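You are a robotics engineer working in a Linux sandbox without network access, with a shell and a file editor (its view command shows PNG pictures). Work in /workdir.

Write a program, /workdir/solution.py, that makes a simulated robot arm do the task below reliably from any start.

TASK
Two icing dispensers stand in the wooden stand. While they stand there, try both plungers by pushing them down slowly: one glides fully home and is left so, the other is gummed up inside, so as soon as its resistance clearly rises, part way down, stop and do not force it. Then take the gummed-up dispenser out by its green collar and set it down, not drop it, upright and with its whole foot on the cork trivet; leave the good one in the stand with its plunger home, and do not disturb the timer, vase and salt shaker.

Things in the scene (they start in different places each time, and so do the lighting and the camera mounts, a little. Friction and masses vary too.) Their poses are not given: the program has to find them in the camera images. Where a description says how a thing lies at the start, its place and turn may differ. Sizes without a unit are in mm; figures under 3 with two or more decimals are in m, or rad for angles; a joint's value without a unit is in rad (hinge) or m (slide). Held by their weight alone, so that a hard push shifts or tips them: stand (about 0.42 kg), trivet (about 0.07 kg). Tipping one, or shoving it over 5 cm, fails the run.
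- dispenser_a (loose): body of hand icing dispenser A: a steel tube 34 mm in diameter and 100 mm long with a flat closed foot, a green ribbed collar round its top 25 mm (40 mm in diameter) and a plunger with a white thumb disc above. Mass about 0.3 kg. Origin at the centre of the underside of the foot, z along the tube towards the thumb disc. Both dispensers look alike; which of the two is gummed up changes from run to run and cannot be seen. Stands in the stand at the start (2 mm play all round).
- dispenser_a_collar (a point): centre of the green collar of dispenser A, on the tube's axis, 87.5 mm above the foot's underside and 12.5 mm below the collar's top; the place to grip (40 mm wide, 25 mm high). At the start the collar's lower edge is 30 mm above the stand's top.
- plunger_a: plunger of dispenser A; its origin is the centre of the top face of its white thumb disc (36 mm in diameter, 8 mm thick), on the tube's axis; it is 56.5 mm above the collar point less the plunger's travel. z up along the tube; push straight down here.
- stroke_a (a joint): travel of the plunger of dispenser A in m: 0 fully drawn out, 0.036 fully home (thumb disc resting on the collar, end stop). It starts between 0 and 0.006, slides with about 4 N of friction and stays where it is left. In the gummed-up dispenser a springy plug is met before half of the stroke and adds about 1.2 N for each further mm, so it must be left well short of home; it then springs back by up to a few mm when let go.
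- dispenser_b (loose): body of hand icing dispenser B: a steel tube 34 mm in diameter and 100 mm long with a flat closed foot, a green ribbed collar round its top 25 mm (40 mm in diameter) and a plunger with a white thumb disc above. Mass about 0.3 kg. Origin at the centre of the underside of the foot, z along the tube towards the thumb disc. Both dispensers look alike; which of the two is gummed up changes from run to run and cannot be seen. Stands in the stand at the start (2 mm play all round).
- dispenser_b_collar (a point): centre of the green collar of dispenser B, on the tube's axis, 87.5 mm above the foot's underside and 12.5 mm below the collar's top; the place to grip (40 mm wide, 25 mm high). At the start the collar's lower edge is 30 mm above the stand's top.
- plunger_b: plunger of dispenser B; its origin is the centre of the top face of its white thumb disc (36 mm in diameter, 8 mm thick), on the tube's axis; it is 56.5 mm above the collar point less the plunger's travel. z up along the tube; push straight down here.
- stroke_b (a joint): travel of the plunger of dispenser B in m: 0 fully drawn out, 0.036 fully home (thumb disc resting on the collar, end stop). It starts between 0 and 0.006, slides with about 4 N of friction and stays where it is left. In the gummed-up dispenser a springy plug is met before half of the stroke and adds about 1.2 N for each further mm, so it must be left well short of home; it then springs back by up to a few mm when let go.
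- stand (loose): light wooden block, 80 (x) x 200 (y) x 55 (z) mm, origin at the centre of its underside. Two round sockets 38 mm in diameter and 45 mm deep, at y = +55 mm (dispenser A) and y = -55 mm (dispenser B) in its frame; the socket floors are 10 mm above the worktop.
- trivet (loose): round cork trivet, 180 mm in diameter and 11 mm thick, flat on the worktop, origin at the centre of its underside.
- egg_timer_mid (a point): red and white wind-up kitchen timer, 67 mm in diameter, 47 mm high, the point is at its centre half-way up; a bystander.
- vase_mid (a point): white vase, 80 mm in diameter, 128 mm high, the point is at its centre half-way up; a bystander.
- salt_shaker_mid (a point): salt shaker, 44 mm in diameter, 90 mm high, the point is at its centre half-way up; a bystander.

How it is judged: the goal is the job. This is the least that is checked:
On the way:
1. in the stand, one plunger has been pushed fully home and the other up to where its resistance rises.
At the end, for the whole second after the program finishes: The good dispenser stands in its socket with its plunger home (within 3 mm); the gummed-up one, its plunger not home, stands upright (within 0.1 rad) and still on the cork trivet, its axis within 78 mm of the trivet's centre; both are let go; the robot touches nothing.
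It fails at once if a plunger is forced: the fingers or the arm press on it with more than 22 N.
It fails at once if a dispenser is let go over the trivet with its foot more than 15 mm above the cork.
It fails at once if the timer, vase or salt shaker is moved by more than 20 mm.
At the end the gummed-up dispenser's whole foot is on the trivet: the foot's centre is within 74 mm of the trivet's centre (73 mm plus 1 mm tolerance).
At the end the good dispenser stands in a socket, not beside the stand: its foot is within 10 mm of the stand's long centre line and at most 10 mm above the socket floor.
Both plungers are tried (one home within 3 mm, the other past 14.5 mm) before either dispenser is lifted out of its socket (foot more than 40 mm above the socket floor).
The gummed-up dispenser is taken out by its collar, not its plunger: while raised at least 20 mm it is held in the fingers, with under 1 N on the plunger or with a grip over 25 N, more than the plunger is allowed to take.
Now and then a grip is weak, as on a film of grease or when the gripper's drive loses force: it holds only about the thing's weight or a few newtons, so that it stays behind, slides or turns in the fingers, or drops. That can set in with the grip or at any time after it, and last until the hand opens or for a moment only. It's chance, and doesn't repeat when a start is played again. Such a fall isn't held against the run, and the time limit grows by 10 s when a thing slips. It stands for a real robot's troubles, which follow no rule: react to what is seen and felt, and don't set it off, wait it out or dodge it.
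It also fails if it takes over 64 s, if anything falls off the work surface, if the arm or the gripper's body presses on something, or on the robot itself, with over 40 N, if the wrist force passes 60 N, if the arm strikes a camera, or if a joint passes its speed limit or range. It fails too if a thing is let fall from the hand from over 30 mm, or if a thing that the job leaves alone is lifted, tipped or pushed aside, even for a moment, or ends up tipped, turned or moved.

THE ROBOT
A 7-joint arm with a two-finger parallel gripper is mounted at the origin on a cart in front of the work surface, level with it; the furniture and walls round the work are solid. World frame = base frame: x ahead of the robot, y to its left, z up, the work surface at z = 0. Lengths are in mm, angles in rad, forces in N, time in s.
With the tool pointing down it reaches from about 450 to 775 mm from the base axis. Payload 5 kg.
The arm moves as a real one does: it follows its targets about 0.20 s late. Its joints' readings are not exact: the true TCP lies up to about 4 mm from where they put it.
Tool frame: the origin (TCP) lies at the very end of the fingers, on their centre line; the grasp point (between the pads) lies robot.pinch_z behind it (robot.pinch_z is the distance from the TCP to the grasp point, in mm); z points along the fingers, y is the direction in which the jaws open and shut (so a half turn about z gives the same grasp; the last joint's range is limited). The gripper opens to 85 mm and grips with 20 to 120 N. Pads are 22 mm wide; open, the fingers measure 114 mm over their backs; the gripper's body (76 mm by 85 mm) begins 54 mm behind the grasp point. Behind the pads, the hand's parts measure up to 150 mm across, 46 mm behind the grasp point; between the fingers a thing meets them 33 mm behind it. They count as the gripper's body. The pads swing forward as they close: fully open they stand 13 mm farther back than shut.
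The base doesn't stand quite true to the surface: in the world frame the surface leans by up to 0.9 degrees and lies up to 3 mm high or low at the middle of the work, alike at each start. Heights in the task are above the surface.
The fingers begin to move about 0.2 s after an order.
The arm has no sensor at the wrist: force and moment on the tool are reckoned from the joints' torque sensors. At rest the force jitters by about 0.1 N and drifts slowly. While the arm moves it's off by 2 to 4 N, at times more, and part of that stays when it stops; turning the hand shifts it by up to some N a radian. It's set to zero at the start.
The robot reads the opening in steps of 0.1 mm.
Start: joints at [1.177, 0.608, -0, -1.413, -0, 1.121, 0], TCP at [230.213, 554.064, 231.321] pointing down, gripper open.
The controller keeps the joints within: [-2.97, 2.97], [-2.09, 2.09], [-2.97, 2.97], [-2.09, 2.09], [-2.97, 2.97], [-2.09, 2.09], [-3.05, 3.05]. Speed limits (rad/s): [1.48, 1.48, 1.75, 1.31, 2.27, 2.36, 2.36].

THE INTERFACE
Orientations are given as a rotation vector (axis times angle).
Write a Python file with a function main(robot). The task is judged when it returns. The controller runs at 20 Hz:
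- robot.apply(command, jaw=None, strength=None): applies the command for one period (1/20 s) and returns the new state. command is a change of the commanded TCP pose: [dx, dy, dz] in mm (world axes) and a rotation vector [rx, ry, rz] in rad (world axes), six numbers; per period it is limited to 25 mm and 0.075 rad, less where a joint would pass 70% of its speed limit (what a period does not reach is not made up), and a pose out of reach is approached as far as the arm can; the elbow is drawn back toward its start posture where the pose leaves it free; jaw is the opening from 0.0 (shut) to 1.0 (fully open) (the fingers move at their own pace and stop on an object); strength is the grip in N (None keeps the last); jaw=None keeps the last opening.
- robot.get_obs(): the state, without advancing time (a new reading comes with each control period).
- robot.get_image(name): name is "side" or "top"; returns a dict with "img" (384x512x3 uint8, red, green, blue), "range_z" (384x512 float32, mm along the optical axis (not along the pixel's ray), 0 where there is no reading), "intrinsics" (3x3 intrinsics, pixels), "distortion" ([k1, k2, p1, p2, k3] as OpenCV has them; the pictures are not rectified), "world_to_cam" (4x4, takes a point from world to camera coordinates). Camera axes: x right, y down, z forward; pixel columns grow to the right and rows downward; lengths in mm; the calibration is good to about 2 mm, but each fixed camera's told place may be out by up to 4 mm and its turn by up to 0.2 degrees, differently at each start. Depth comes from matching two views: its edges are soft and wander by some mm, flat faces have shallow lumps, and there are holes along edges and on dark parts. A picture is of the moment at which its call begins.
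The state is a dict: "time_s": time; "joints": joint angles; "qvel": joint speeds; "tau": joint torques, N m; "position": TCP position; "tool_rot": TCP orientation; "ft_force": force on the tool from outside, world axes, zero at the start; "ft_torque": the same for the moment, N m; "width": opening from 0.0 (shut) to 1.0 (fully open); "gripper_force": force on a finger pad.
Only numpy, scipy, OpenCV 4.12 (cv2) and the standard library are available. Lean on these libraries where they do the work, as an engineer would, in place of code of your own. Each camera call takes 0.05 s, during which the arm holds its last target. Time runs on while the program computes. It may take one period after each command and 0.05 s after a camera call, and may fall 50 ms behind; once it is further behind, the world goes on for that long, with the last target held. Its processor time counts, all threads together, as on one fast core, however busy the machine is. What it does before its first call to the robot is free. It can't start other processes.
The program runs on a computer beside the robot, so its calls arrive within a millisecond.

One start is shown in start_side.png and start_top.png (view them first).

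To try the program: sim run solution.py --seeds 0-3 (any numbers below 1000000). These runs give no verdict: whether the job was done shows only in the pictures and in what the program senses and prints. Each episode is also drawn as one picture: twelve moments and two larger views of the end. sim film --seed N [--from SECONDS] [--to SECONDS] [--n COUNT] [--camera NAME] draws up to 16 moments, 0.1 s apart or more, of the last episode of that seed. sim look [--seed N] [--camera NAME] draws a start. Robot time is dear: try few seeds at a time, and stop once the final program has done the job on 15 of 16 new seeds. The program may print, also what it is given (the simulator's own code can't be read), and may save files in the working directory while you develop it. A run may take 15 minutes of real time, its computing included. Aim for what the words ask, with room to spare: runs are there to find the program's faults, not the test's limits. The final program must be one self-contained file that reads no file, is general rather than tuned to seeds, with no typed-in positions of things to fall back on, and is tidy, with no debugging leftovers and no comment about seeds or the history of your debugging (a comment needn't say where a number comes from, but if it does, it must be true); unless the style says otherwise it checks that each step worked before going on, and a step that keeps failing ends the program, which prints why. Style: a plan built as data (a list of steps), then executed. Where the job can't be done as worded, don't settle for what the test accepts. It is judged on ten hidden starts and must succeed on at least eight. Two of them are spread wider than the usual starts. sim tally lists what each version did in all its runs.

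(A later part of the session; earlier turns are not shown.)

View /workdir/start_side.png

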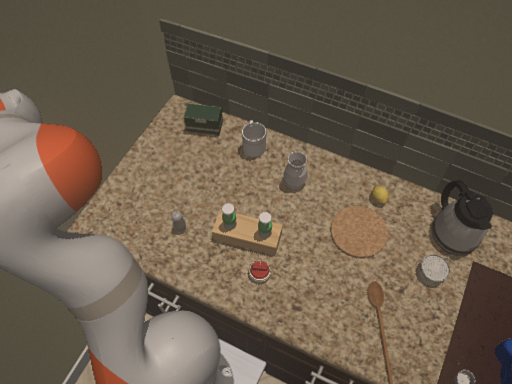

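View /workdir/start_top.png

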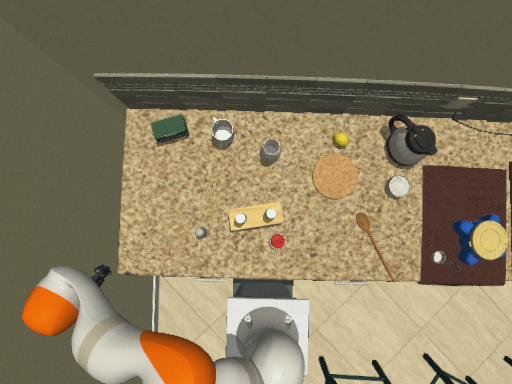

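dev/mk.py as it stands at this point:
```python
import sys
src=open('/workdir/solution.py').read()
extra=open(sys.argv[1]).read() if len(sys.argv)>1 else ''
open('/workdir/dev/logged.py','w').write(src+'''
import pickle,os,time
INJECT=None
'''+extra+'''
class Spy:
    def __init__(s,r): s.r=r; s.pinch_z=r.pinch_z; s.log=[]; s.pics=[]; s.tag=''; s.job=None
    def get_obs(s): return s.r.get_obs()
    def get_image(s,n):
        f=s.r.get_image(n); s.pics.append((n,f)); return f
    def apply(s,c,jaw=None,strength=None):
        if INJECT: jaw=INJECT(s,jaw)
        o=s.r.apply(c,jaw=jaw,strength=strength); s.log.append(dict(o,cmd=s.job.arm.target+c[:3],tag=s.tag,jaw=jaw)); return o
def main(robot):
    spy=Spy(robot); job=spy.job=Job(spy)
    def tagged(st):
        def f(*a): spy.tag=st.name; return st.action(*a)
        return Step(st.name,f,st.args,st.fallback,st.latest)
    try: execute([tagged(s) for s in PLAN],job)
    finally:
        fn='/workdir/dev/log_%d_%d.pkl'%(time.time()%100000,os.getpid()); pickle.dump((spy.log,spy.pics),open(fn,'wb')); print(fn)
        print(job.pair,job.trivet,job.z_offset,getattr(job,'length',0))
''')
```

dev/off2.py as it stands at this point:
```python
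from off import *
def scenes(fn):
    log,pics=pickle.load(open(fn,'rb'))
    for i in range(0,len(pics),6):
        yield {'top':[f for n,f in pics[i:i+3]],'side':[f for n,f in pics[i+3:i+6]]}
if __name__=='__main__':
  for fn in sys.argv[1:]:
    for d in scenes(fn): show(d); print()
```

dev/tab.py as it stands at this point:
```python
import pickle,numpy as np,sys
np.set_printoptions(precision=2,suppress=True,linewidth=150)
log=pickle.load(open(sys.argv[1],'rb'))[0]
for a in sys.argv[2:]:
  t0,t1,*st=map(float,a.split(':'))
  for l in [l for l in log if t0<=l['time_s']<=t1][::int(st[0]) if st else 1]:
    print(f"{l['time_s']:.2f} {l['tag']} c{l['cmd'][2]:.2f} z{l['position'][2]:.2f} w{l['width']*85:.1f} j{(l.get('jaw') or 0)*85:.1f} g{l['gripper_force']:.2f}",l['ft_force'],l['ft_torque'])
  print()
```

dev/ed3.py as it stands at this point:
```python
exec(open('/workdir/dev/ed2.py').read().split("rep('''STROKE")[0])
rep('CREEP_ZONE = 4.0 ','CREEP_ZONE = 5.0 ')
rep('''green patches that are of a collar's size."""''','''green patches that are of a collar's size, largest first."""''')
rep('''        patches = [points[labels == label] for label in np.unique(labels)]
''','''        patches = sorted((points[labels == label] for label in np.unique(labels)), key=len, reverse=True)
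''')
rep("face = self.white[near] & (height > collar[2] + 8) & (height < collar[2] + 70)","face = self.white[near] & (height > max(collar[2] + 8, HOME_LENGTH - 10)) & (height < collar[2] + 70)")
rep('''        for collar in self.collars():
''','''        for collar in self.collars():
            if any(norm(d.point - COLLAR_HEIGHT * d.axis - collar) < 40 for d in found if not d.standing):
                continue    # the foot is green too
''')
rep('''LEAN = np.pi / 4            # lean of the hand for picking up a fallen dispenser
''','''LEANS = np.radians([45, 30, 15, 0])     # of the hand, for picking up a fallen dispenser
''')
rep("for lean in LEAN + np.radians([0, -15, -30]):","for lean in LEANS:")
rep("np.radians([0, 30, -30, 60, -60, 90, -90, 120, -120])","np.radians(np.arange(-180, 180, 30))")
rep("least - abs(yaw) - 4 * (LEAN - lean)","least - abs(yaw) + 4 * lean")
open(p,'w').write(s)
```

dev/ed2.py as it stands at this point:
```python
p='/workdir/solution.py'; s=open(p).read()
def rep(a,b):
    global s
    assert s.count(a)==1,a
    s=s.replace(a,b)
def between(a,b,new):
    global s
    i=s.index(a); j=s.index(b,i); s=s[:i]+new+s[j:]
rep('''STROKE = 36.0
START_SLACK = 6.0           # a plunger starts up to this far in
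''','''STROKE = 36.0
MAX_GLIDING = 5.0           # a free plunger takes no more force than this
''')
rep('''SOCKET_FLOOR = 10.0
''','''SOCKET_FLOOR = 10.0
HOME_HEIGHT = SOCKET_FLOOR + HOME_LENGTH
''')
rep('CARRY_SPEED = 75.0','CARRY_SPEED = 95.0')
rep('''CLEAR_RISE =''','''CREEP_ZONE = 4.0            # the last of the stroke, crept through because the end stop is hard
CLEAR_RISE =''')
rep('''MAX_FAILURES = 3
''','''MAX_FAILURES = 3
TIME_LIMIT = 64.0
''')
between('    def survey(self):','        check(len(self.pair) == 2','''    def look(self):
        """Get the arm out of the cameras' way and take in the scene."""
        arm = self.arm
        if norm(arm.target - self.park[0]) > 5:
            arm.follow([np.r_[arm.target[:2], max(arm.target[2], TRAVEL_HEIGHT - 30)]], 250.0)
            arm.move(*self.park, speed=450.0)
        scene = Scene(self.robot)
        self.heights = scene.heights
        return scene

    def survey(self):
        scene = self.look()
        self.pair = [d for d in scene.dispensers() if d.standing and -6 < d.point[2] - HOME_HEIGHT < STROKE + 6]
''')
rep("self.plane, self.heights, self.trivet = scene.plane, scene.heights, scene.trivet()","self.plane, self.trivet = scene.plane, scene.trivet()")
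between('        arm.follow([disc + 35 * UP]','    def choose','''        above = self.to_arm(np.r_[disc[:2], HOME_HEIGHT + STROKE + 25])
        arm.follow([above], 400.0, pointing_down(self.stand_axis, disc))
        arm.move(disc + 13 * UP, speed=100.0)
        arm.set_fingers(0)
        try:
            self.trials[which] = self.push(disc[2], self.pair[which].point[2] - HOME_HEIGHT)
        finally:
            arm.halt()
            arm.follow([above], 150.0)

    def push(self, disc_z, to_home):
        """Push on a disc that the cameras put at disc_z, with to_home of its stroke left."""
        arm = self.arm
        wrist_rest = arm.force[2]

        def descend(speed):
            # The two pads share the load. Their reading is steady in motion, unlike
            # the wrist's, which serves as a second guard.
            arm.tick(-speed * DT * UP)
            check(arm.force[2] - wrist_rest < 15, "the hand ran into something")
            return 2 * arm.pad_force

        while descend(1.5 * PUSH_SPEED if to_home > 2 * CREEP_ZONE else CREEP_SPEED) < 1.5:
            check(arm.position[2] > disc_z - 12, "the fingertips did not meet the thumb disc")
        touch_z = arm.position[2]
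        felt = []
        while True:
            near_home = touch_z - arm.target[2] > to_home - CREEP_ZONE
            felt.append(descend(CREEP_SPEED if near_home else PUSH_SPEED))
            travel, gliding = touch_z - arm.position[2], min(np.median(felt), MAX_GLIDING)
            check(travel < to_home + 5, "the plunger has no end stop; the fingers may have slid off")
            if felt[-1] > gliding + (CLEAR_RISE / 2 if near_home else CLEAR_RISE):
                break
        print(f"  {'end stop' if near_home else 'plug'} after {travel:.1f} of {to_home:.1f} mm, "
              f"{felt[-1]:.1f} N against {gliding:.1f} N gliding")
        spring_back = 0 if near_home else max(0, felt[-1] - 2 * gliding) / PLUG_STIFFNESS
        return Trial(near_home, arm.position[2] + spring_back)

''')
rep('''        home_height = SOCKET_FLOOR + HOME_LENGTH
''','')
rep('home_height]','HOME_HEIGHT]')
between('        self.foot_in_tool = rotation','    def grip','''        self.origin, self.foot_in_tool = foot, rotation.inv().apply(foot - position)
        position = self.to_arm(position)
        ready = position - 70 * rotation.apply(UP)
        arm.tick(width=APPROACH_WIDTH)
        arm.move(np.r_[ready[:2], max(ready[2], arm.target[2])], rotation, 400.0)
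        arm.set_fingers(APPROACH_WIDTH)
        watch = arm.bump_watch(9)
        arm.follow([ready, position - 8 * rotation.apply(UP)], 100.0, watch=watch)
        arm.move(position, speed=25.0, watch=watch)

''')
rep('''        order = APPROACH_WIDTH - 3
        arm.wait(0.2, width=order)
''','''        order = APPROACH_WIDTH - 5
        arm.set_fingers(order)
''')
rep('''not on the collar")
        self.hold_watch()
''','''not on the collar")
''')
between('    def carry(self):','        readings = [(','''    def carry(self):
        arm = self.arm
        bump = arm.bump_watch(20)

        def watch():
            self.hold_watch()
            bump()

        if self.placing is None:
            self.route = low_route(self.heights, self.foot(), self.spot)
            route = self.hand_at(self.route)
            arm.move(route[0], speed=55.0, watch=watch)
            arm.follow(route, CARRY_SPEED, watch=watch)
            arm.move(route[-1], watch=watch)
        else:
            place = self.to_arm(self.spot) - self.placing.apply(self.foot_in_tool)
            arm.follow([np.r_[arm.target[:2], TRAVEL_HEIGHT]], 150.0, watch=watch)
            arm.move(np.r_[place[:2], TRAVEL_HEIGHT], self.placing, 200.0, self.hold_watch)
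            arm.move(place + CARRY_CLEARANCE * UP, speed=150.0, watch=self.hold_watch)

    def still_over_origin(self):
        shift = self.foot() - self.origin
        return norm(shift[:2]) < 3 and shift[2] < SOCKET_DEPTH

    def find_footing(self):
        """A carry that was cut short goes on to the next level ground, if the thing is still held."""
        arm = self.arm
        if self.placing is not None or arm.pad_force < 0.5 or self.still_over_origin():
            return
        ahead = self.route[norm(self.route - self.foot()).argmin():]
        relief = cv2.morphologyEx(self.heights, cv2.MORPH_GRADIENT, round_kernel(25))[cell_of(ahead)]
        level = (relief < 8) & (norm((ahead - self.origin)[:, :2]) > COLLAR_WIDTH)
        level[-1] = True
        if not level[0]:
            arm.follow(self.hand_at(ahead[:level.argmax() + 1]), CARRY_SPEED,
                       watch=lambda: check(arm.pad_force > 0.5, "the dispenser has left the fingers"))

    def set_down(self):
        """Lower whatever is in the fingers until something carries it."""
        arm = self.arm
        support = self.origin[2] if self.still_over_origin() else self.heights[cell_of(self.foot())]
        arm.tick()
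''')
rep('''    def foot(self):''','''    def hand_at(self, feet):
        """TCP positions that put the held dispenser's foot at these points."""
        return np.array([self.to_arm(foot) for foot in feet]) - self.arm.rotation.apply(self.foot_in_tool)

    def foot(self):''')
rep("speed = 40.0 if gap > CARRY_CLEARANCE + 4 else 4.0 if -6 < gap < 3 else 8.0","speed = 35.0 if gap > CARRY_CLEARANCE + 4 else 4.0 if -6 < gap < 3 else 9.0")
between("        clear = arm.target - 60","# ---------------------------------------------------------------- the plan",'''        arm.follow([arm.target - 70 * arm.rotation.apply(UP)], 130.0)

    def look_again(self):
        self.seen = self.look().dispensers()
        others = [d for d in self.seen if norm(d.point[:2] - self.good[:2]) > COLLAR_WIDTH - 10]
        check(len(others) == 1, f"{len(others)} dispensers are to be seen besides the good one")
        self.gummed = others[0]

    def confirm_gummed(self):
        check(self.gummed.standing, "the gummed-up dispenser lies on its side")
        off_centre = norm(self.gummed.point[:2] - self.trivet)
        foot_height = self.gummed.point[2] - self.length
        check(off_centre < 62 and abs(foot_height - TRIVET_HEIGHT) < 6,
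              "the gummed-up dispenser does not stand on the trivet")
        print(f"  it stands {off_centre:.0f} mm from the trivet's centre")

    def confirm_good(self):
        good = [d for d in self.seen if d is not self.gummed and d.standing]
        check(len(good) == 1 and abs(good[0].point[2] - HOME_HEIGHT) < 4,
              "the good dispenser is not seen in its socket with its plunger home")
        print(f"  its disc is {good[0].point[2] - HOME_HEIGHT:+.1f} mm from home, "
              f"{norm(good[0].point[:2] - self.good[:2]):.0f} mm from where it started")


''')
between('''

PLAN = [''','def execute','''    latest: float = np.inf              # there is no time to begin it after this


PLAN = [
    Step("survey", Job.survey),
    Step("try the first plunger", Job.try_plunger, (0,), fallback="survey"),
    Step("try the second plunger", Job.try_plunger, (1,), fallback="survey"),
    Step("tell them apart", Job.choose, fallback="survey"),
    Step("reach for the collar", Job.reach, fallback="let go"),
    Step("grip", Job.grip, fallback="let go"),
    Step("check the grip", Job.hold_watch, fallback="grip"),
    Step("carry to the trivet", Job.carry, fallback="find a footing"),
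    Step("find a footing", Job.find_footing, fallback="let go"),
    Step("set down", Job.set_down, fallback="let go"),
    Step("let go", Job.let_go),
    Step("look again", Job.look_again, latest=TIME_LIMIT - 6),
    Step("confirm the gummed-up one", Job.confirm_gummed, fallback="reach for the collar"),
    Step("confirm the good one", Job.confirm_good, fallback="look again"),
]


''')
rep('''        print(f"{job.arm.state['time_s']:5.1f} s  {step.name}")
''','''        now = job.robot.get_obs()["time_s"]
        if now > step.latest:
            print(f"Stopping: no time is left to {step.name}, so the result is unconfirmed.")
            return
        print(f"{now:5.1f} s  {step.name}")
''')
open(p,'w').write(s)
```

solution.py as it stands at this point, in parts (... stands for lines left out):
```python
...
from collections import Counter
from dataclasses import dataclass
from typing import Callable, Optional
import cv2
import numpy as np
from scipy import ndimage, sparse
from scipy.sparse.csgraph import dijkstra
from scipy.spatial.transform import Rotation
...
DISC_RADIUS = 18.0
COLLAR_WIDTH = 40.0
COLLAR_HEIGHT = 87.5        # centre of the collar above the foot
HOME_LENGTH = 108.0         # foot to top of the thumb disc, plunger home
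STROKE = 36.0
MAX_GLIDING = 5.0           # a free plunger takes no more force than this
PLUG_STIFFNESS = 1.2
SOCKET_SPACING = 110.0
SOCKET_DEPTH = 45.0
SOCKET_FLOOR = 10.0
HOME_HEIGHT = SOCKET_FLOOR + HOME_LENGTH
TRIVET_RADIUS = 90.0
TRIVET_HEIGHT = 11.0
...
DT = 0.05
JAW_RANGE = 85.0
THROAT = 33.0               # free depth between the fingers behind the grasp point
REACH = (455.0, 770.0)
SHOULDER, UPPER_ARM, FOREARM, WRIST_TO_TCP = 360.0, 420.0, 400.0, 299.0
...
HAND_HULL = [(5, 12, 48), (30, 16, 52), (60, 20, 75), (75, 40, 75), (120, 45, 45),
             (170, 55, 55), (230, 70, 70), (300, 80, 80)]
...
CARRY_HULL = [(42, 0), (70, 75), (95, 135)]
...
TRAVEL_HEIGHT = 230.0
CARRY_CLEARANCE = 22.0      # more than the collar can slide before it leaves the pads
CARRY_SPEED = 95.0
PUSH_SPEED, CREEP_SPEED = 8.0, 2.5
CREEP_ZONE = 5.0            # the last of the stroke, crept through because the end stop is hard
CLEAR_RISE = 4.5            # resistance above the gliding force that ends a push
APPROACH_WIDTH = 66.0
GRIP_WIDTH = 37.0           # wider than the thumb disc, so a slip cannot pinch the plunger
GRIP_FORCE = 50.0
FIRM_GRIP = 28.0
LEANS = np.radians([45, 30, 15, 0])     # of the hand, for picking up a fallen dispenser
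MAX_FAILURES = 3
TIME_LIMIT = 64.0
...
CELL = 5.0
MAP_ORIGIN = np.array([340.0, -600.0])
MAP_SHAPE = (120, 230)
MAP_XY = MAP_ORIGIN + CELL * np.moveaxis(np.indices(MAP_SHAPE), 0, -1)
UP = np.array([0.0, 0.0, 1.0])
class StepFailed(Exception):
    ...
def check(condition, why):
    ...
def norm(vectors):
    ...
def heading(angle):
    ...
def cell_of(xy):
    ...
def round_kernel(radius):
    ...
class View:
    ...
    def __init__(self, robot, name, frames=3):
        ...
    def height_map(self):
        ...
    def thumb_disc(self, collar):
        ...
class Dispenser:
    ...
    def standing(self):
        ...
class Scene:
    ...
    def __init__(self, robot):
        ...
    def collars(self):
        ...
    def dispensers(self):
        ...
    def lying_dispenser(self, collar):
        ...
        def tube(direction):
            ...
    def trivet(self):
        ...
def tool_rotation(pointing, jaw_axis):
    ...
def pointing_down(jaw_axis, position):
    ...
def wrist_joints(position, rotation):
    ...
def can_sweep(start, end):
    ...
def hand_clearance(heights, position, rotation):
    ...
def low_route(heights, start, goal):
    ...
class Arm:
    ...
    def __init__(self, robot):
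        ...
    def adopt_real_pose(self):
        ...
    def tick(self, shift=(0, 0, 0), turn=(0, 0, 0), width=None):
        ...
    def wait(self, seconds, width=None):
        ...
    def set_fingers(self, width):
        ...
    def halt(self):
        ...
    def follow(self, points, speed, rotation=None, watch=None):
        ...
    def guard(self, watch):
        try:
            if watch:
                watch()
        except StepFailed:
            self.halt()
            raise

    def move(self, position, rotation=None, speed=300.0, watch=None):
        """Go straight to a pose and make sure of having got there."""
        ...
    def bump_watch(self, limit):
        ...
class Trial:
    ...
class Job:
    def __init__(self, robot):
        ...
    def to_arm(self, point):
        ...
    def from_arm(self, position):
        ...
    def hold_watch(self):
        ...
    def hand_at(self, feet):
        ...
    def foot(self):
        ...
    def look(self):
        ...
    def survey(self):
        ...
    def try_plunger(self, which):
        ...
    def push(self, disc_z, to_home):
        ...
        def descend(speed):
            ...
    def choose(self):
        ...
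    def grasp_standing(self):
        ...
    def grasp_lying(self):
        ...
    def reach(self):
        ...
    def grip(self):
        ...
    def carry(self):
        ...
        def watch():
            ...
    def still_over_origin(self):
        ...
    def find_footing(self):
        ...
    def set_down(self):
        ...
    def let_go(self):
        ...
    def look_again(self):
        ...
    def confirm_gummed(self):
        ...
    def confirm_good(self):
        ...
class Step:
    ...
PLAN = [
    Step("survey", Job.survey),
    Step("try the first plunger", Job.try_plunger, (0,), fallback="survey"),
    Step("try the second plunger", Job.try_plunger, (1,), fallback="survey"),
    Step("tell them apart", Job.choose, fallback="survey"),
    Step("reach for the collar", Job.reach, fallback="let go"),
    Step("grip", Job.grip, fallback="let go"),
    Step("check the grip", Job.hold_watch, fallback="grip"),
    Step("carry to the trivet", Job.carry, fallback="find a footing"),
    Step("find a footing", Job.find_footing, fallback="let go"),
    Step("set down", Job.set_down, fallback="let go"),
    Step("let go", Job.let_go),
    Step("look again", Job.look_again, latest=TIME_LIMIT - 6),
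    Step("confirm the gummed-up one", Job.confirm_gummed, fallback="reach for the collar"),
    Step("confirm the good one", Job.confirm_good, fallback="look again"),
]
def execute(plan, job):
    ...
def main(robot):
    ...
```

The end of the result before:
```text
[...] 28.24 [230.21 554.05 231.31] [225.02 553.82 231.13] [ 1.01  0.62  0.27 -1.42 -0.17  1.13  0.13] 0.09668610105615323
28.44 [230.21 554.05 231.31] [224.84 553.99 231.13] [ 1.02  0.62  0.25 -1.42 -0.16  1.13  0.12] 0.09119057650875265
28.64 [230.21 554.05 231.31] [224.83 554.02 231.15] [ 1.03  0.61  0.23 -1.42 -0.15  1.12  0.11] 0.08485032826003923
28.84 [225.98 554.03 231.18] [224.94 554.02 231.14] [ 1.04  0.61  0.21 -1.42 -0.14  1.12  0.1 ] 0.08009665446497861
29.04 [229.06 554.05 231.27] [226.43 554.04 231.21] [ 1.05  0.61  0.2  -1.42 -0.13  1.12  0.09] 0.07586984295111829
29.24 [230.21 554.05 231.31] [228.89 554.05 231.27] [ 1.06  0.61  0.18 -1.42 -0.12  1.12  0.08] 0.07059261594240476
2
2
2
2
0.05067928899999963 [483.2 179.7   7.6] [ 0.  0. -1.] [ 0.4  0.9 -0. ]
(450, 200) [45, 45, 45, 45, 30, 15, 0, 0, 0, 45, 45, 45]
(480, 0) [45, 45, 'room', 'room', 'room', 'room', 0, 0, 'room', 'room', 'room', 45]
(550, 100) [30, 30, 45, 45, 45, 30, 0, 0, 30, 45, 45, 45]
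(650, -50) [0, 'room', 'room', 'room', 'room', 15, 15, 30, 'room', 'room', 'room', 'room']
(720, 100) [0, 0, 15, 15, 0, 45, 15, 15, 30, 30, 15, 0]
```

```bash
cd /workdir; cat > dev/ed4.py <<'E'
exec(open('/workdir/dev/ed2.py').read().split("rep('''STROKE")[0])
rep('''        except StepFailed:
            self.halt()
            raise
''','''        except StepFailed:
            self.halt()
            self.wait(0.4)
            self.adopt_real_pose()      # the controller may have cut the sudden order short
            raise
''')
rep('''        arm.tick()
        readings''','''        readings''')
open(p,'w').write(s)
E
python3 dev/ed4.py
cat > dev/inj_weak.py <<'E'
def INJECT(s,jaw):
    j=s.job
    if s.tag.startswith('carry') and not hasattr(s,'done'):
        p=j.from_arm(j.arm.position)
        if p[2]>150: s.done=1; return 39.45/85
    return jaw
E
cat > dev/inj_slip.py <<'E'
def INJECT(s,jaw):
    j=s.job
    if s.tag.startswith('carry') and not hasattr(s,'done'):
        p=j.from_arm(j.arm.position)
        if norm((p-j.origin)[:2])>150: s.done=0; return 40.3/85
    if getattr(s,'done',9)<9:
        s.done+=1
        if s.done==3: return 37/85
    return jaw
E
F='^ *[0-9.]* s  \(survey\|tell\|try\|check\)'
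python3 dev/mk.py dev/inj_drop.py; sim run dev/logged.py --seeds 7 | grep -v "$F"
python3 dev/mk.py dev/inj_weak.py; sim run dev/logged.py --seeds 9 | grep -v "$F"
python3 dev/mk.py dev/inj_slip.py; sim run dev/logged.py --seeds 10 | grep -v "$F"
```

```text
seed 7: ran (68.05 s)
  peaks (forces smoothed over 0.04 s; joint_speed as a share of its limit): {'wrist_N': 15.24, 'joint_speed': 0.37}
  printed:
      plug after 14.8 of 32.9 mm, 8.2 N against 3.6 N gliding
      end stop after 32.9 of 34.3 mm, 5.9 N against 3.6 N gliding
     16.1 s  reach for the collar
     18.9 s  grip
     21.2 s  carry to the trivet
      failed: the grip gave way (21 N on the pads)
     23.7 s  find a footing
     24.4 s  set down
     28.6 s  let go
     29.9 s  look again
     33.5 s  confirm the gummed-up one
      failed: the gummed-up dispenser does not stand on the trivet
     33.5 s  reach for the collar
     38.5 s  grip
     40.8 s  carry to the trivet
      failed: the grip gave way (0 N on the pads)
     43.8 s  find a footing
     43.8 s  set down
     43.9 s  let go
     45.1 s  look again
     48.5 s  confirm the gummed-up one
      failed: the gummed-up dispenser does not stand on the trivet
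     48.5 s  reach for the collar
     53.6 s  grip
     56.0 s  carry to the trivet
     61.4 s  find a footing
     61.4 s  set down
     65.4 s  let go
    Stopping: no time is left to look again, so the result is unconfirmed.
    /workdir/dev/log_17728_1499.pkl
    [Dispenser(point=array([644.88364463, 143.61853609, 150.89266875]), axis=array([0., 0., 1.])), Dispenser(point=array([611.36531429,  38.56585857, 152.2873819 ]), axis=array([0., 0., 1.]))] [ 535. -130.] -2.37008156987865 126.55667097073552
seed 7 drawn, picture: /workdir/pics/film_12_7.png
1 run
seed 9: ran (52.81 s, 0.11 s of it while the program computed)
  peaks (forces smoothed over 0.04 s; joint_speed as a share of its limit): {'wrist_N': 10.96, 'joint_speed': 0.51}
  printed:
      end stop after 30.4 of 29.8 mm, 8.6 N against 3.6 N gliding
      plug after 13.8 of 30.1 mm, 8.2 N against 3.6 N gliding
     15.3 s  reach for the collar
     17.6 s  grip
      centring the hand by +3.4 mm
     20.4 s  carry to the trivet
      failed: the grip gave way (8 N on the pads)
     22.5 s  find a footing
     24.3 s  set down
     27.6 s  let go
     28.9 s  look again
     32.1 s  confirm the gummed-up one
      failed: the gummed-up dispenser does not stand on the trivet
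     32.1 s  reach for the collar
     37.0 s  grip
      centring the hand by +3.7 mm
     39.7 s  carry to the trivet
      failed: the grip gave way (16 N on the pads)
     42.6 s  find a footing
     42.9 s  set down
     46.9 s  let go
     48.2 s  look again
     51.5 s  confirm the gummed-up one
      it stands 6 mm from the trivet's centre
     51.5 s  confirm the good one
      its disc is -1.0 mm from home, 1 mm from where it started
    Done.
    /workdir/dev/log_17845_1522.pkl
    [Dispenser(point=array([499.81104842, 191.80568745, 147.83102595]), axis=array([0., 0., 1.])), Dispenser(point=array([533.51083726,  87.89816674, 148.13959056]), axis=array([0., 0., 1.]))] [595. -85.] -2.6333584776605647 126.93416181313671
seed 9 drawn, picture: /workdir/pics/film_13_9.png
1 run
seed 10: ran (33.58 s, 0.13 s of it while the program computed)
  peaks (forces smoothed over 0.04 s; joint_speed as a share of its limit): {'wrist_N': 8.77, 'joint_speed': 0.48}
  printed:
      plug after 16.1 of 34.8 mm, 8.2 N against 3.6 N gliding
      end stop after 33.9 of 34.3 mm, 6.6 N against 3.6 N gliding
     16.5 s  reach for the collar
     19.4 s  grip
      centring the hand by +2.6 mm
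     22.2 s  carry to the trivet
      failed: the grip gave way (0 N on the pads)
     26.9 s  find a footing
     26.9 s  set down
     27.0 s  let go
     28.3 s  look again
      failed: 0 dispensers are to be seen besides the good one
     31.6 s  look again
      failed: 0 dispensers are to be seen besides the good one
     31.9 s  look again
      failed: 0 dispensers are to be seen besides the good one
    Giving up: 'look again' keeps failing: 0 dispensers are to be seen besides the good one
    /workdir/dev/log_17919_1545.pkl
    [Dispenser(point=array([594.73072386, 147.12871486, 152.75529698]), axis=array([0., 0., 1.])), Dispenser(point=array([576.13944561,  39.55948763, 152.25935224]), axis=array([0., 0., 1.]))] [ 500. -200.] -2.816219104647516 126.4216431042253
seed 10 drawn, picture: /workdir/pics/film_14_10.png
1 run
```

View /workdir/pics/film_14_10.png

View /workdir/pics/film_12_7.png

```bash
cd /workdir/dev; python3 off2.py log_17919_1545.pkl | head -12; python3 tab.py log_17728_1499.pkl 23:24.6:2 24.6:28.8:5 43:43.9; python3 tab.py log_17845_1522.pkl 41.9:43:2 43:47.2:5;  python3 - <<'E'
import pickle,numpy as np
np.set_printoptions(precision=1,suppress=True,linewidth=150)
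log=pickle.load(open('log_17919_1545.pkl','rb'))[0]
for l in [l for l in log if 25.9<l['time_s']<27.6]: print(round(l['time_s'],2),l['cmd'],l['position'],round(l['width']*85,1),round(l['gripper_force'],2),l['ft_force'],l['jaw'])
E
cd ..; sim film --seed 10 --from 26.2 --to 28.4 --n 12 --camera side
```

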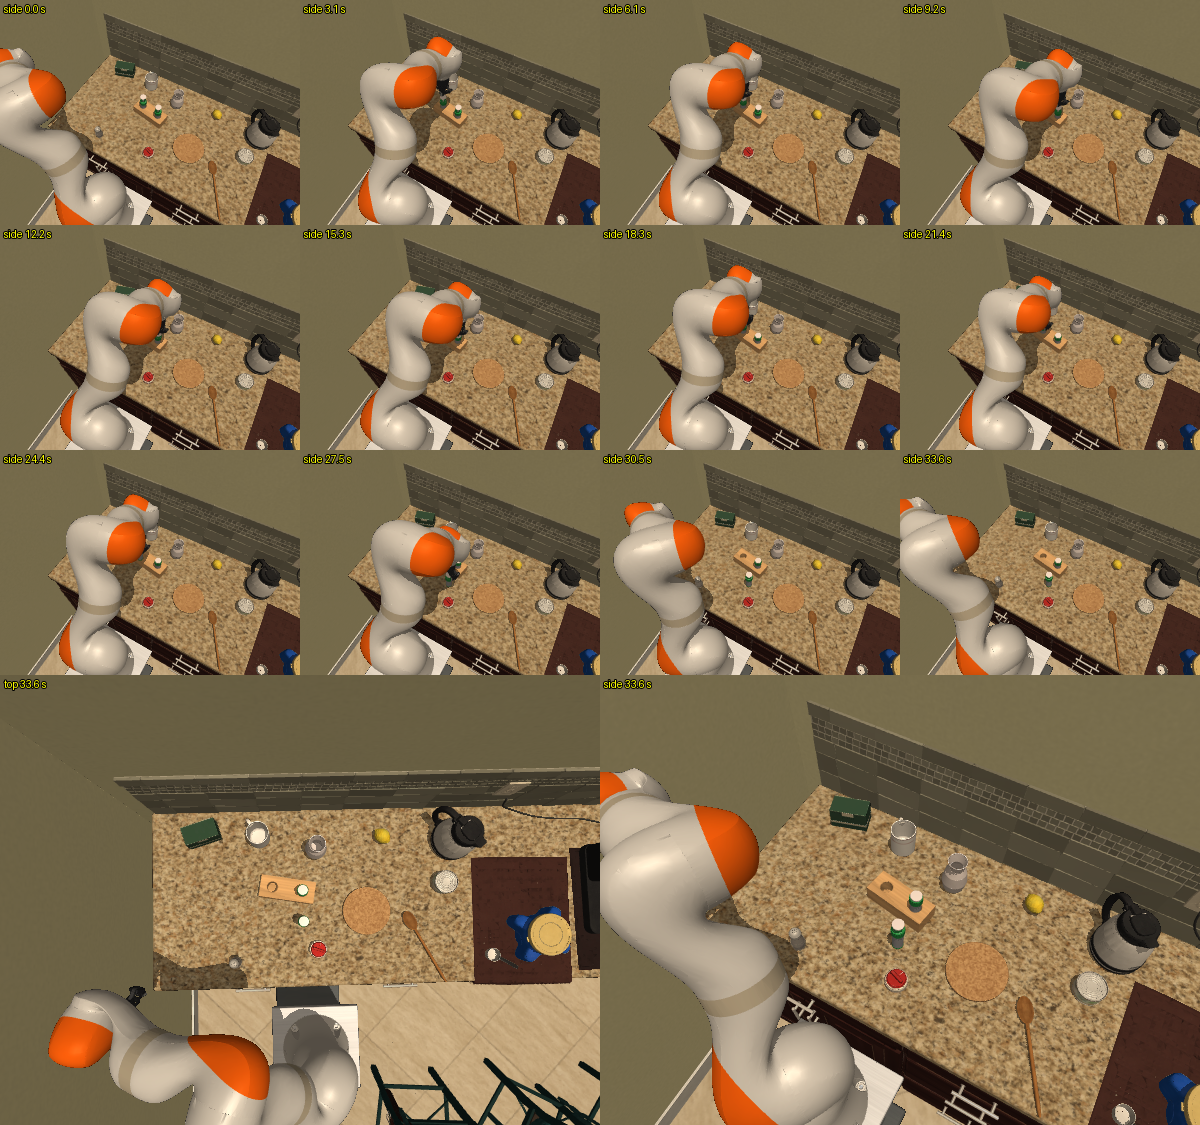

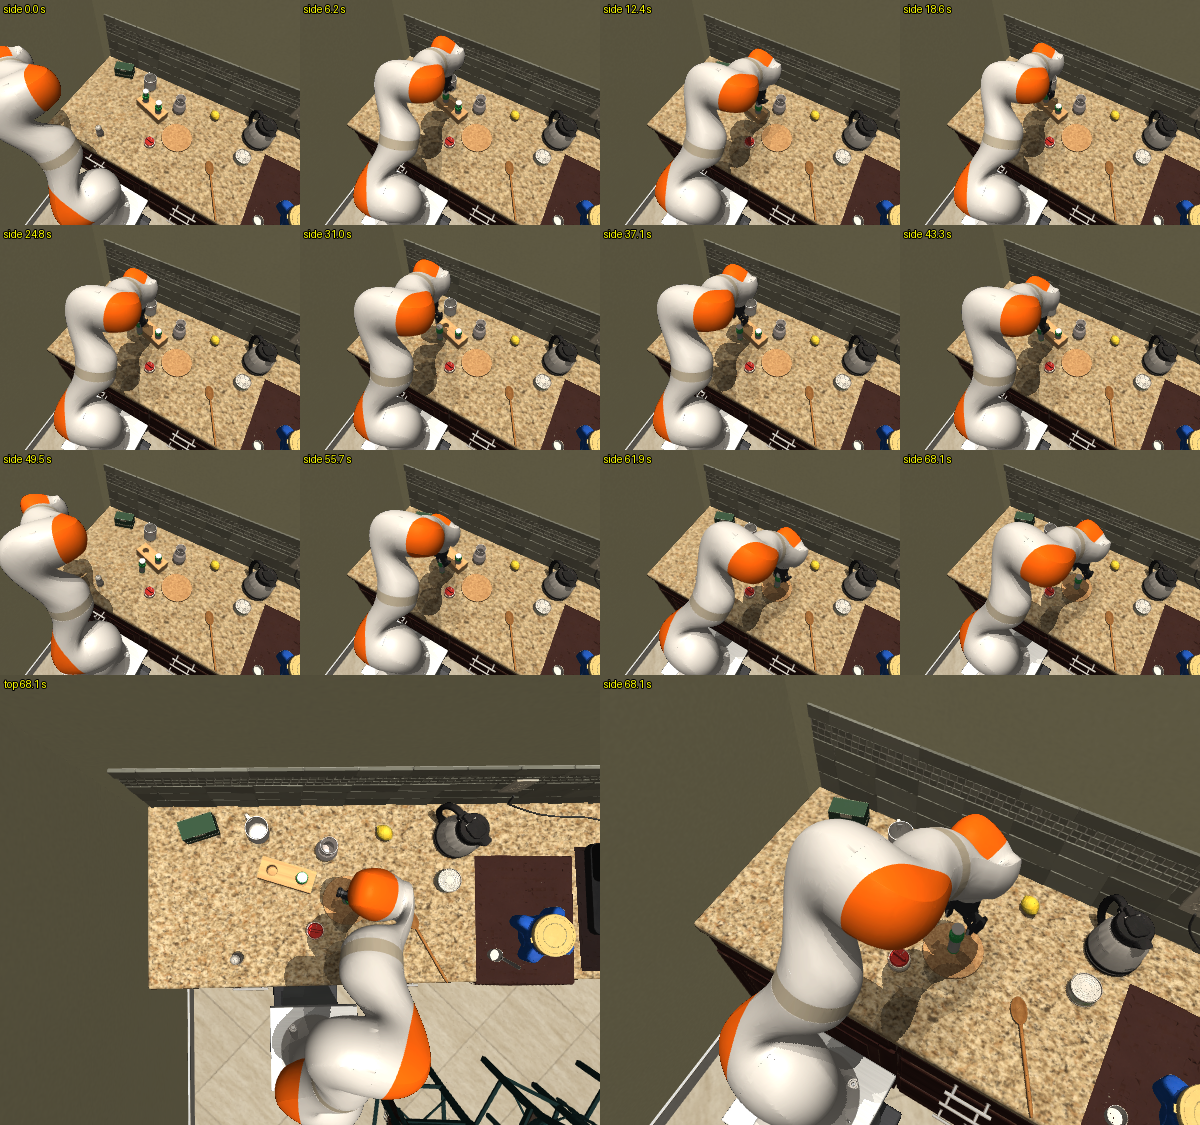

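```text
t 0.7411508689999999
 collar [564.8  32.4 107.8] [array([577.1,  37.9, 152.3]), array([575.2,  41.2, 152.2])]
 collar [585.2 139.5 106.6] [array([596.4, 145.4, 153. ]), array([593.1, 148.9, 152.5])]
[Dispenser(point=array([576.1,  39.6, 152.3]), axis=array([0., 0., 1.])), Dispenser(point=array([594.7, 147.1, 152.8]), axis=array([0., 0., 1.]))] [ 500. -200.]

t 0.6726239520000001
[] [ 500. -200.]

t 0.7044292089999997
[] [ 500. -200.]

t 0.8008437220000006
23.00 carry to the trivet c156.85 z156.22 w38.1 j0.0 g50.38 [-0.66 -2.95 -1.81] [-0.3   0.02 -0.15]
23.10 carry to the trivet c156.87 z156.46 w38.1 j0.0 g50.38 [ 0.19 -2.92 -1.63] [-0.3  -0.04 -0.14]
23.20 carry to the trivet c156.70 z156.63 w38.1 j0.0 g49.83 [ 0.8  -1.59 -2.76] [-0.22 -0.04 -0.12]
23.30 carry to the trivet c156.66 z156.61 w38.1 j0.0 g42.25 [-1.86 -3.08 -4.68] [-0.4   0.21 -0.18]
23.40 carry to the trivet c156.66 z156.52 w38.0 j0.0 g48.73 [-2.26 -2.26 -3.64] [-0.26  0.29 -0.08]
23.50 carry to the trivet c156.66 z156.44 w38.0 j0.0 g48.73 [-2.14 -2.42 -4.1 ] [-0.3   0.33 -0.08]
23.60 carry to the trivet c156.66 z156.40 w38.0 j0.0 g48.73 [-1.65 -1.99 -4.75] [-0.27  0.33 -0.07]
23.70 carry to the trivet c156.66 z156.38 w38.0 j0.0 g48.73 [-1.   -2.11 -4.55] [-0.31  0.24 -0.1 ]
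23.80 find a footing c156.89 z156.41 w38.0 j0.0 g48.73 [-0.15 -2.14 -4.53] [-0.31  0.16 -0.12]
23.90 find a footing c155.97 z156.52 w38.0 j0.0 g48.73 [-0.43 -1.55 -5.15] [-0.24  0.25 -0.06]
24.00 find a footing c155.94 z156.40 w38.0 j0.0 g48.73 [-1.56 -1.62 -3.57] [-0.22  0.28 -0.05]
24.10 find a footing c155.96 z156.17 w38.0 j0.0 g48.73 [-0.2  -1.92 -2.79] [-0.19  0.06 -0.08]
24.20 find a footing c155.35 z156.08 w38.0 j0.0 g48.73 [ 0.28 -0.79 -2.31] [-0.06 -0.   -0.04]
24.30 find a footing c155.15 z155.83 w38.0 j0.0 g48.73 [-0.13 -2.05 -0.61] [-0.19 -0.08 -0.1 ]
24.40 find a footing c154.87 z155.46 w38.0 j0.0 g48.73 [-0.07 -3.48 -4.8 ] [-0.47  0.13 -0.23]
24.50 set down c153.07 z155.20 w38.0 j0.0 g48.73 [-1.64 -3.13 -2.26] [-0.36  0.14 -0.17]
24.60 set down c149.57 z154.30 w38.0 j0.0 g48.73 [-1.96 -1.32 -2.22] [-0.16  0.23 -0.03]

24.60 set down c149.57 z154.30 w38.0 j0.0 g48.73 [-1.96 -1.32 -2.22] [-0.16  0.23 -0.03]
24.85 set down c140.82 z147.45 w38.0 j0.0 g48.73 [ 0.17 -2.94 -1.34] [-0.34 -0.09 -0.21]
25.10 set down c132.07 z138.91 w38.0 j0.0 g48.73 [-1.02 -2.52 -0.51] [-0.23  0.01 -0.13]
25.35 set down c123.32 z130.19 w38.0 j0.0 g48.73 [ 0.42 -1.71  0.13] [-0.13 -0.21 -0.11]
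25.60 set down c114.57 z121.44 w38.0 j0.0 g48.73 [-0.91 -3.   -1.64] [-0.33  0.05 -0.17]
25.85 set down c105.82 z112.69 w38.0 j0.0 g48.73 [-0.3  -2.82 -2.15] [-0.33  0.04 -0.15]
26.10 set down c102.27 z105.19 w38.0 j0.0 g48.73 [-1.2  -2.53 -2.48] [-0.28  0.14 -0.1 ]
26.35 set down c100.02 z101.95 w38.0 j0.0 g48.73 [-1.84 -1.5  -2.42] [-0.17  0.19 -0.04]
26.60 set down c97.77 z99.58 w38.0 j0.0 g48.73 [-0.38 -1.75 -2.25] [-0.2   0.03 -0.09]
26.85 set down c95.52 z97.31 w38.0 j0.0 g48.73 [ 0.76 -1.37 -3.28] [-0.23 -0.02 -0.13]
27.10 set down c93.27 z95.06 w38.0 j0.0 g48.73 [-0.49 -2.64 -2.56] [-0.28  0.05 -0.14]
27.35 set down c91.02 z92.82 w38.0 j0.0 g48.73 [ 0.59 -2.59 -2.33] [-0.31 -0.08 -0.2 ]
27.60 set down c88.77 z90.58 w38.0 j0.0 g48.73 [-0.49 -2.51 -2.5 ] [-0.3   0.03 -0.14]
27.85 set down c86.52 z88.32 w38.0 j0.0 g48.73 [-0.13 -3.91 -1.68] [-0.45 -0.02 -0.25]
28.10 set down c84.27 z86.05 w38.0 j0.0 g48.73 [-0.71 -3.89 -1.14] [-0.41 -0.   -0.21]
28.35 set down c82.02 z83.80 w38.0 j0.0 g48.73 [-0.19 -2.28 -1.15] [-0.23 -0.06 -0.12]
28.60 let go c82.47 z82.39 w38.0 j0.0 g50.39 [-3.16 -2.75 16.43] [-0.53  0.59 -0.1 ]

43.00 carry to the trivet c145.58 z146.54 w38.1 j0.0 g50.39 [-1.29 -1.43 -2.03] [-0.18  0.14 -0.07]
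43.05 carry to the trivet c145.59 z146.21 w38.1 j0.0 g50.39 [-0.37 -0.39 -1.61] [-0.03 -0.01 -0.03]
43.10 carry to the trivet c145.60 z146.00 w38.1 j0.0 g50.39 [-1.09 -0.69 -2.12] [-0.05  0.11 -0.01]
43.15 carry to the trivet c145.61 z145.88 w38.1 j55.0 g50.39 [-1.37 -1.59 -2.63] [-0.19  0.17 -0.05]
43.20 carry to the trivet c145.62 z145.80 w38.1 j0.0 g50.39 [-1.43 -0.12 -3.41] [-0.05  0.24  0.03]
43.25 carry to the trivet c144.08 z145.75 w38.1 j0.0 g50.39 [ 0.07 -1.42 -3.16] [-0.18  0.09 -0.08]
43.30 carry to the trivet c139.83 z145.55 w38.1 j0.0 g50.39 [-1.6  -3.12 -1.21] [-0.31  0.14 -0.13]
43.35 carry to the trivet c135.59 z144.77 w44.0 j0.0 g0.00 [-2.46 -2.43  1.31] [-0.22  0.23 -0.05]
43.40 carry to the trivet c144.77 z143.14 w51.3 j0.0 g0.00 [-1.7  -2.85 -1.31] [-0.28  0.18 -0.09]
43.45 carry to the trivet c144.77 z142.06 w54.8 j0.0 g0.00 [-2.55 -4.38 -0.7 ] [-0.36  0.17 -0.11]
43.50 carry to the trivet c144.77 z142.34 w55.0 j0.0 g0.00 [-2.45 -3.02 -0.28] [-0.29  0.27 -0.08]
43.55 carry to the trivet c144.77 z143.02 w55.0 j0.0 g0.00 [-0.71 -1.23 -1.37] [-0.18  0.22 -0.06]
43.60 carry to the trivet c144.77 z143.57 w55.0 j0.0 g0.00 [-2.07 -0.96 -2.93] [-0.22  0.43 -0.02]
43.65 carry to the trivet c144.77 z144.00 w55.0 j0.0 g0.00 [-0.86 -0.84 -3.15] [-0.2   0.32 -0.03]
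43.70 carry to the trivet c144.77 z144.31 w55.0 j0.0 g0.00 [-0.21 -0.53 -2.56] [-0.15  0.22 -0.03]
43.75 carry to the trivet c144.77 z144.52 w55.0 j0.0 g0.00 [-0.05 -0.78 -1.95] [-0.15  0.13 -0.06]
43.80 carry to the trivet c144.77 z144.65 w55.0 j0.0 g0.00 [-0.41 -1.01 -1.88] [-0.19  0.16 -0.07]
43.85 set down c144.65 z144.74 w55.0 j0.0 g0.00 [-0.49 -1.7  -1.63] [-0.24  0.18 -0.09]
43.90 let go c144.65 z144.80 w55.0 j0.0 g0.00 [-0.53 -1.84 -1.86] [-0.26  0.19 -0.1 ]

41.90 carry to the trivet c154.91 z154.95 w38.2 j0.0 g50.41 [-2.35 -2.77 -2.85] [ 0.1  -0.11  0.36]
42.00 carry to the trivet c154.87 z154.91 w38.2 j0.0 g50.41 [-1.9  -1.79 -4.94] [-0.03 -0.27  0.26]
42.10 carry to the trivet c154.86 z154.88 w38.4 j0.0 g41.59 [-0.97 -1.99 -4.69] [-0.02 -0.24  0.22]
42.20 carry to the trivet c154.85 z154.82 w37.9 j0.0 g45.25 [ 0.05 -2.48 -3.13] [-0.11 -0.16  0.12]
42.30 carry to the trivet c154.85 z154.79 w37.9 j0.0 g46.42 [-1.1  -1.32 -2.99] [-0.02 -0.07  0.13]
42.40 carry to the trivet c154.85 z154.79 w37.9 j0.0 g46.42 [-2.13 -1.38 -4.01] [ 0.03 -0.18  0.23]
42.50 carry to the trivet c154.85 z154.80 w37.9 j0.0 g46.42 [-1.55 -1.65 -3.9 ] [-0.   -0.16  0.22]
42.60 carry to the trivet c154.85 z154.80 w37.9 j0.0 g46.42 [-2.16 -2.18 -4.22] [ 0.01 -0.2   0.28]
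42.70 find a footing c154.88 z154.81 w37.9 j0.0 g46.42 [-1.99 -1.65 -4.34] [-0.01 -0.19  0.22]
42.80 find a footing c154.86 z154.85 w37.9 j0.0 g46.42 [-1.83 -0.87 -4.83] [ 0.03 -0.21  0.2 ]
42.90 find a footing c154.85 z154.85 w37.9 j0.0 g46.42 [-0.41 -2.43 -4.76] [-0.   -0.19  0.23]
43.00 set down c151.35 z154.66 w37.9 j0.0 g46.42 [-0.89 -1.75 -3.77] [-0.04 -0.16  0.15]

43.00 set down c151.35 z154.66 w37.9 j0.0 g46.42 [-0.89 -1.75 -3.77] [-0.04 -0.16  0.15]
43.25 set down c142.60 z149.04 w37.9 j0.0 g46.42 [-0.93 -1.13 -5.56] [-0.09 -0.31  0.17]
43.50 set down c133.85 z140.64 w37.9 j0.0 g46.42 [-1.91 -1.63 -4.5 ] [-0.03 -0.21  0.2 ]
43.75 set down c125.10 z131.95 w37.9 j0.0 g46.42 [-0.99 -1.89 -3.79] [ 0.01 -0.15  0.23]
44.00 set down c117.65 z123.20 w37.9 j0.0 g46.42 [ 0.03 -3.33 -5.54] [-0.01 -0.25  0.27]
44.25 set down c115.40 z117.62 w37.9 j0.0 g46.42 [-1.81 -1.63 -6.  ] [-0.08 -0.34  0.2 ]
44.50 set down c113.15 z114.95 w37.9 j0.0 g46.42 [-1.5  -1.89 -4.51] [-0.02 -0.18  0.21]
44.75 set down c110.90 z112.66 w37.9 j0.0 g46.42 [-0.24 -1.34 -5.03] [-0.04 -0.18  0.12]
45.00 set down c108.65 z110.42 w37.9 j0.0 g46.42 [-0.6  -1.03 -3.02] [ 0.   -0.05  0.11]
45.25 set down c106.40 z108.16 w37.9 j0.0 g46.42 [-1.83 -1.97 -2.85] [ 0.07 -0.07  0.24]
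45.50 set down c104.15 z105.92 w37.9 j0.0 g46.42 [ 0.03 -2.97 -2.85] [0.09 0.02 0.26]
45.75 set down c101.90 z103.67 w37.9 j0.0 g46.42 [-0.78 -3.11 -2.39] [ 0.12 -0.    0.31]
46.00 set down c99.65 z101.40 w37.9 j0.0 g46.42 [-0.31 -3.   -2.99] [ 0.09 -0.04  0.29]
46.25 set down c97.40 z99.16 w37.9 j0.0 g46.42 [-1.01 -0.64 -3.42] [-0.   -0.09  0.11]
46.50 set down c95.40 z96.91 w37.9 j0.0 g46.42 [-1.52 -1.41 -4.44] [-0.03 -0.2   0.19]
46.75 set down c94.40 z95.28 w37.9 j0.0 g46.43 [-1.39 -1.87 -2.86] [ 0.04 -0.14  0.23]
47.00 let go c95.15 z95.18 w37.9 j0.0 g46.94 [-2.29 -1.76  1.87] [-0.   -0.11  0.25]

25.92 [470.   72.3 104.5] [473.6  90.  104.6] 38.1 50.45 [-0.6  1.8 -2.4] None
25.97 [469.9  67.6 104.5] [472.4  85.5 104.5] 38.1 50.45 [ 0.5  2.1 -2.9] None
26.02 [469.7  62.8 104.5] [471.6  81.  104.5] 38.1 50.45 [-0.   0.5 -2.9] None
26.07 [469.3  58.1 104.5] [471.   76.3 104.5] 38.1 50.45 [ 0.3  1.5 -2.9] None
26.12 [468.6  53.4 104.3] [470.5  71.7 104.5] 38.1 50.45 [ 0.8  0.9 -4.6] None
26.17 [467.8  48.7 104. ] [470.1  67.  104.5] 38.1 50.45 [ 1.1 -0.5 -3.5] None
26.22 [466.9  44.1 103.8] [469.6  62.3 104.4] 38.1 50.45 [ 0.9  1.8 -2.9] None
26.27 [466.1  39.4 103.8] [469.   57.6 104.2] 38.1 50.45 [ 1.1  0.1 -3.7] 0.4741176470588235
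26.32 [465.7  34.7 103.8] [468.3  52.9 104.1] 38.1 50.45 [ 1.3  1.  -4.2] None
26.37 [465.7  29.9 103.8] [467.6  48.3 104. ] 38.1 50.45 [-0.1  1.5 -2.1] None
26.42 [466.2  25.2 103.8] [467.   43.6 103.9] 38.1 50.45 [ 0.2  1.3 -2.9] 0.43529411764705883
26.47 [467.1  20.6 102.9] [466.7  38.9 103.9] 40.3 0.0 [-0.5  1.1  0.9] None
26.52 [466.7  38.9 103.9] [466.7  34.3 103.8] 40.3 0.0 [ 2.3 -1.7 -0.3] None
26.57 [466.7  38.9 103.9] [466.7  31.8 103.7] 40.3 0.0 [ 2.  -2.   0.2] None
26.62 [466.7  38.9 103.9] [466.7  32.8 103.7] 37.2 0.0 [ 1.9  1.3 -0.2] None
26.67 [466.7  38.9 103.9] [466.8  34.4 103.7] 37.0 0.05 [ 0.8  1.3 -1.1] None
26.72 [466.7  38.9 103.9] [466.8  35.8 103.8] 37.0 0.0 [ 0.3  0.9 -0.9] None
26.77 [466.7  38.9 103.9] [466.8  36.8 103.8] 37.0 0.03 [ 0.7  1.  -0.6] None
26.82 [466.7  38.9 103.9] [466.8  37.5 103.8] 37.0 0.33 [0.1 0.9 0.4] None
26.87 [466.7  38.9 103.9] [466.8  38.  103.9] 37.0 0.24 [-0.7  0.7 -0.2] None
26.92 [466.7  38.9 103.9] [466.8  38.3 103.9] 37.0 0.23 [-0.3 -0.5  0. ] None
26.97 [466.8  38.3 103.9] [466.8  38.5 103.9] 37.0 0.22 [-0.6  0.1 -0.2] None
27.02 [466.8  38.3 103.9] [466.8  38.6 103.9] 37.0 0.23 [-1.   0.2 -0.4] None
27.07 [466.8  38.3 103.9] [466.8  38.7 103.9] 37.0 0.23 [-0.9  0.1 -0.3] None
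27.12 [466.8  38.3 103.9] [466.8  38.7 103.9] 37.0 0.25 [-0.6 -0.1 -0.1] None
27.17 [466.8  38.3 103.9] [466.7  38.8 103.9] 37.0 0.24 [-0.7  0.4  0.1] None
27.22 [466.8  38.3 103.9] [466.8  38.8 103.9] 37.0 0.24 [-0.5 -0.2 -0. ] 0.7764705882352941
27.27 [466.8  38.3 103.9] [466.8  38.8 103.9] 37.0 0.24 [-0.7  0.1 -0.1] 0.7764705882352941
27.32 [466.8  38.3 103.9] [466.8  38.8 103.9] 37.0 0.24 [-0.5 -0.1  0.1] 0.7764705882352941
27.37 [466.8  38.3 103.9] [466.7  38.8 103.9] 37.0 0.24 [-0.6  0.1  0.2] 0.7764705882352941
27.42 [466.8  38.3 103.9] [466.8  38.9 103.9] 42.9 0.0 [-1.   0.5 -0.8] 0.7764705882352941
27.47 [466.8  38.3 103.9] [466.8  38.8 103.9] 50.2 0.0 [-0.5  1.  -0.4] 0.7764705882352941
27.52 [466.8  38.3 103.9] [466.7  38.8 103.9] 57.5 0.0 [-0.4  0.9 -0.5] 0.7764705882352941
27.57 [466.8  38.3 103.9] [466.8  38.8 103.9] 64.6 0.0 [-0.4  0.5 -0.5] 0.7764705882352941
picture: /workdir/pics/part_0_10.png
```

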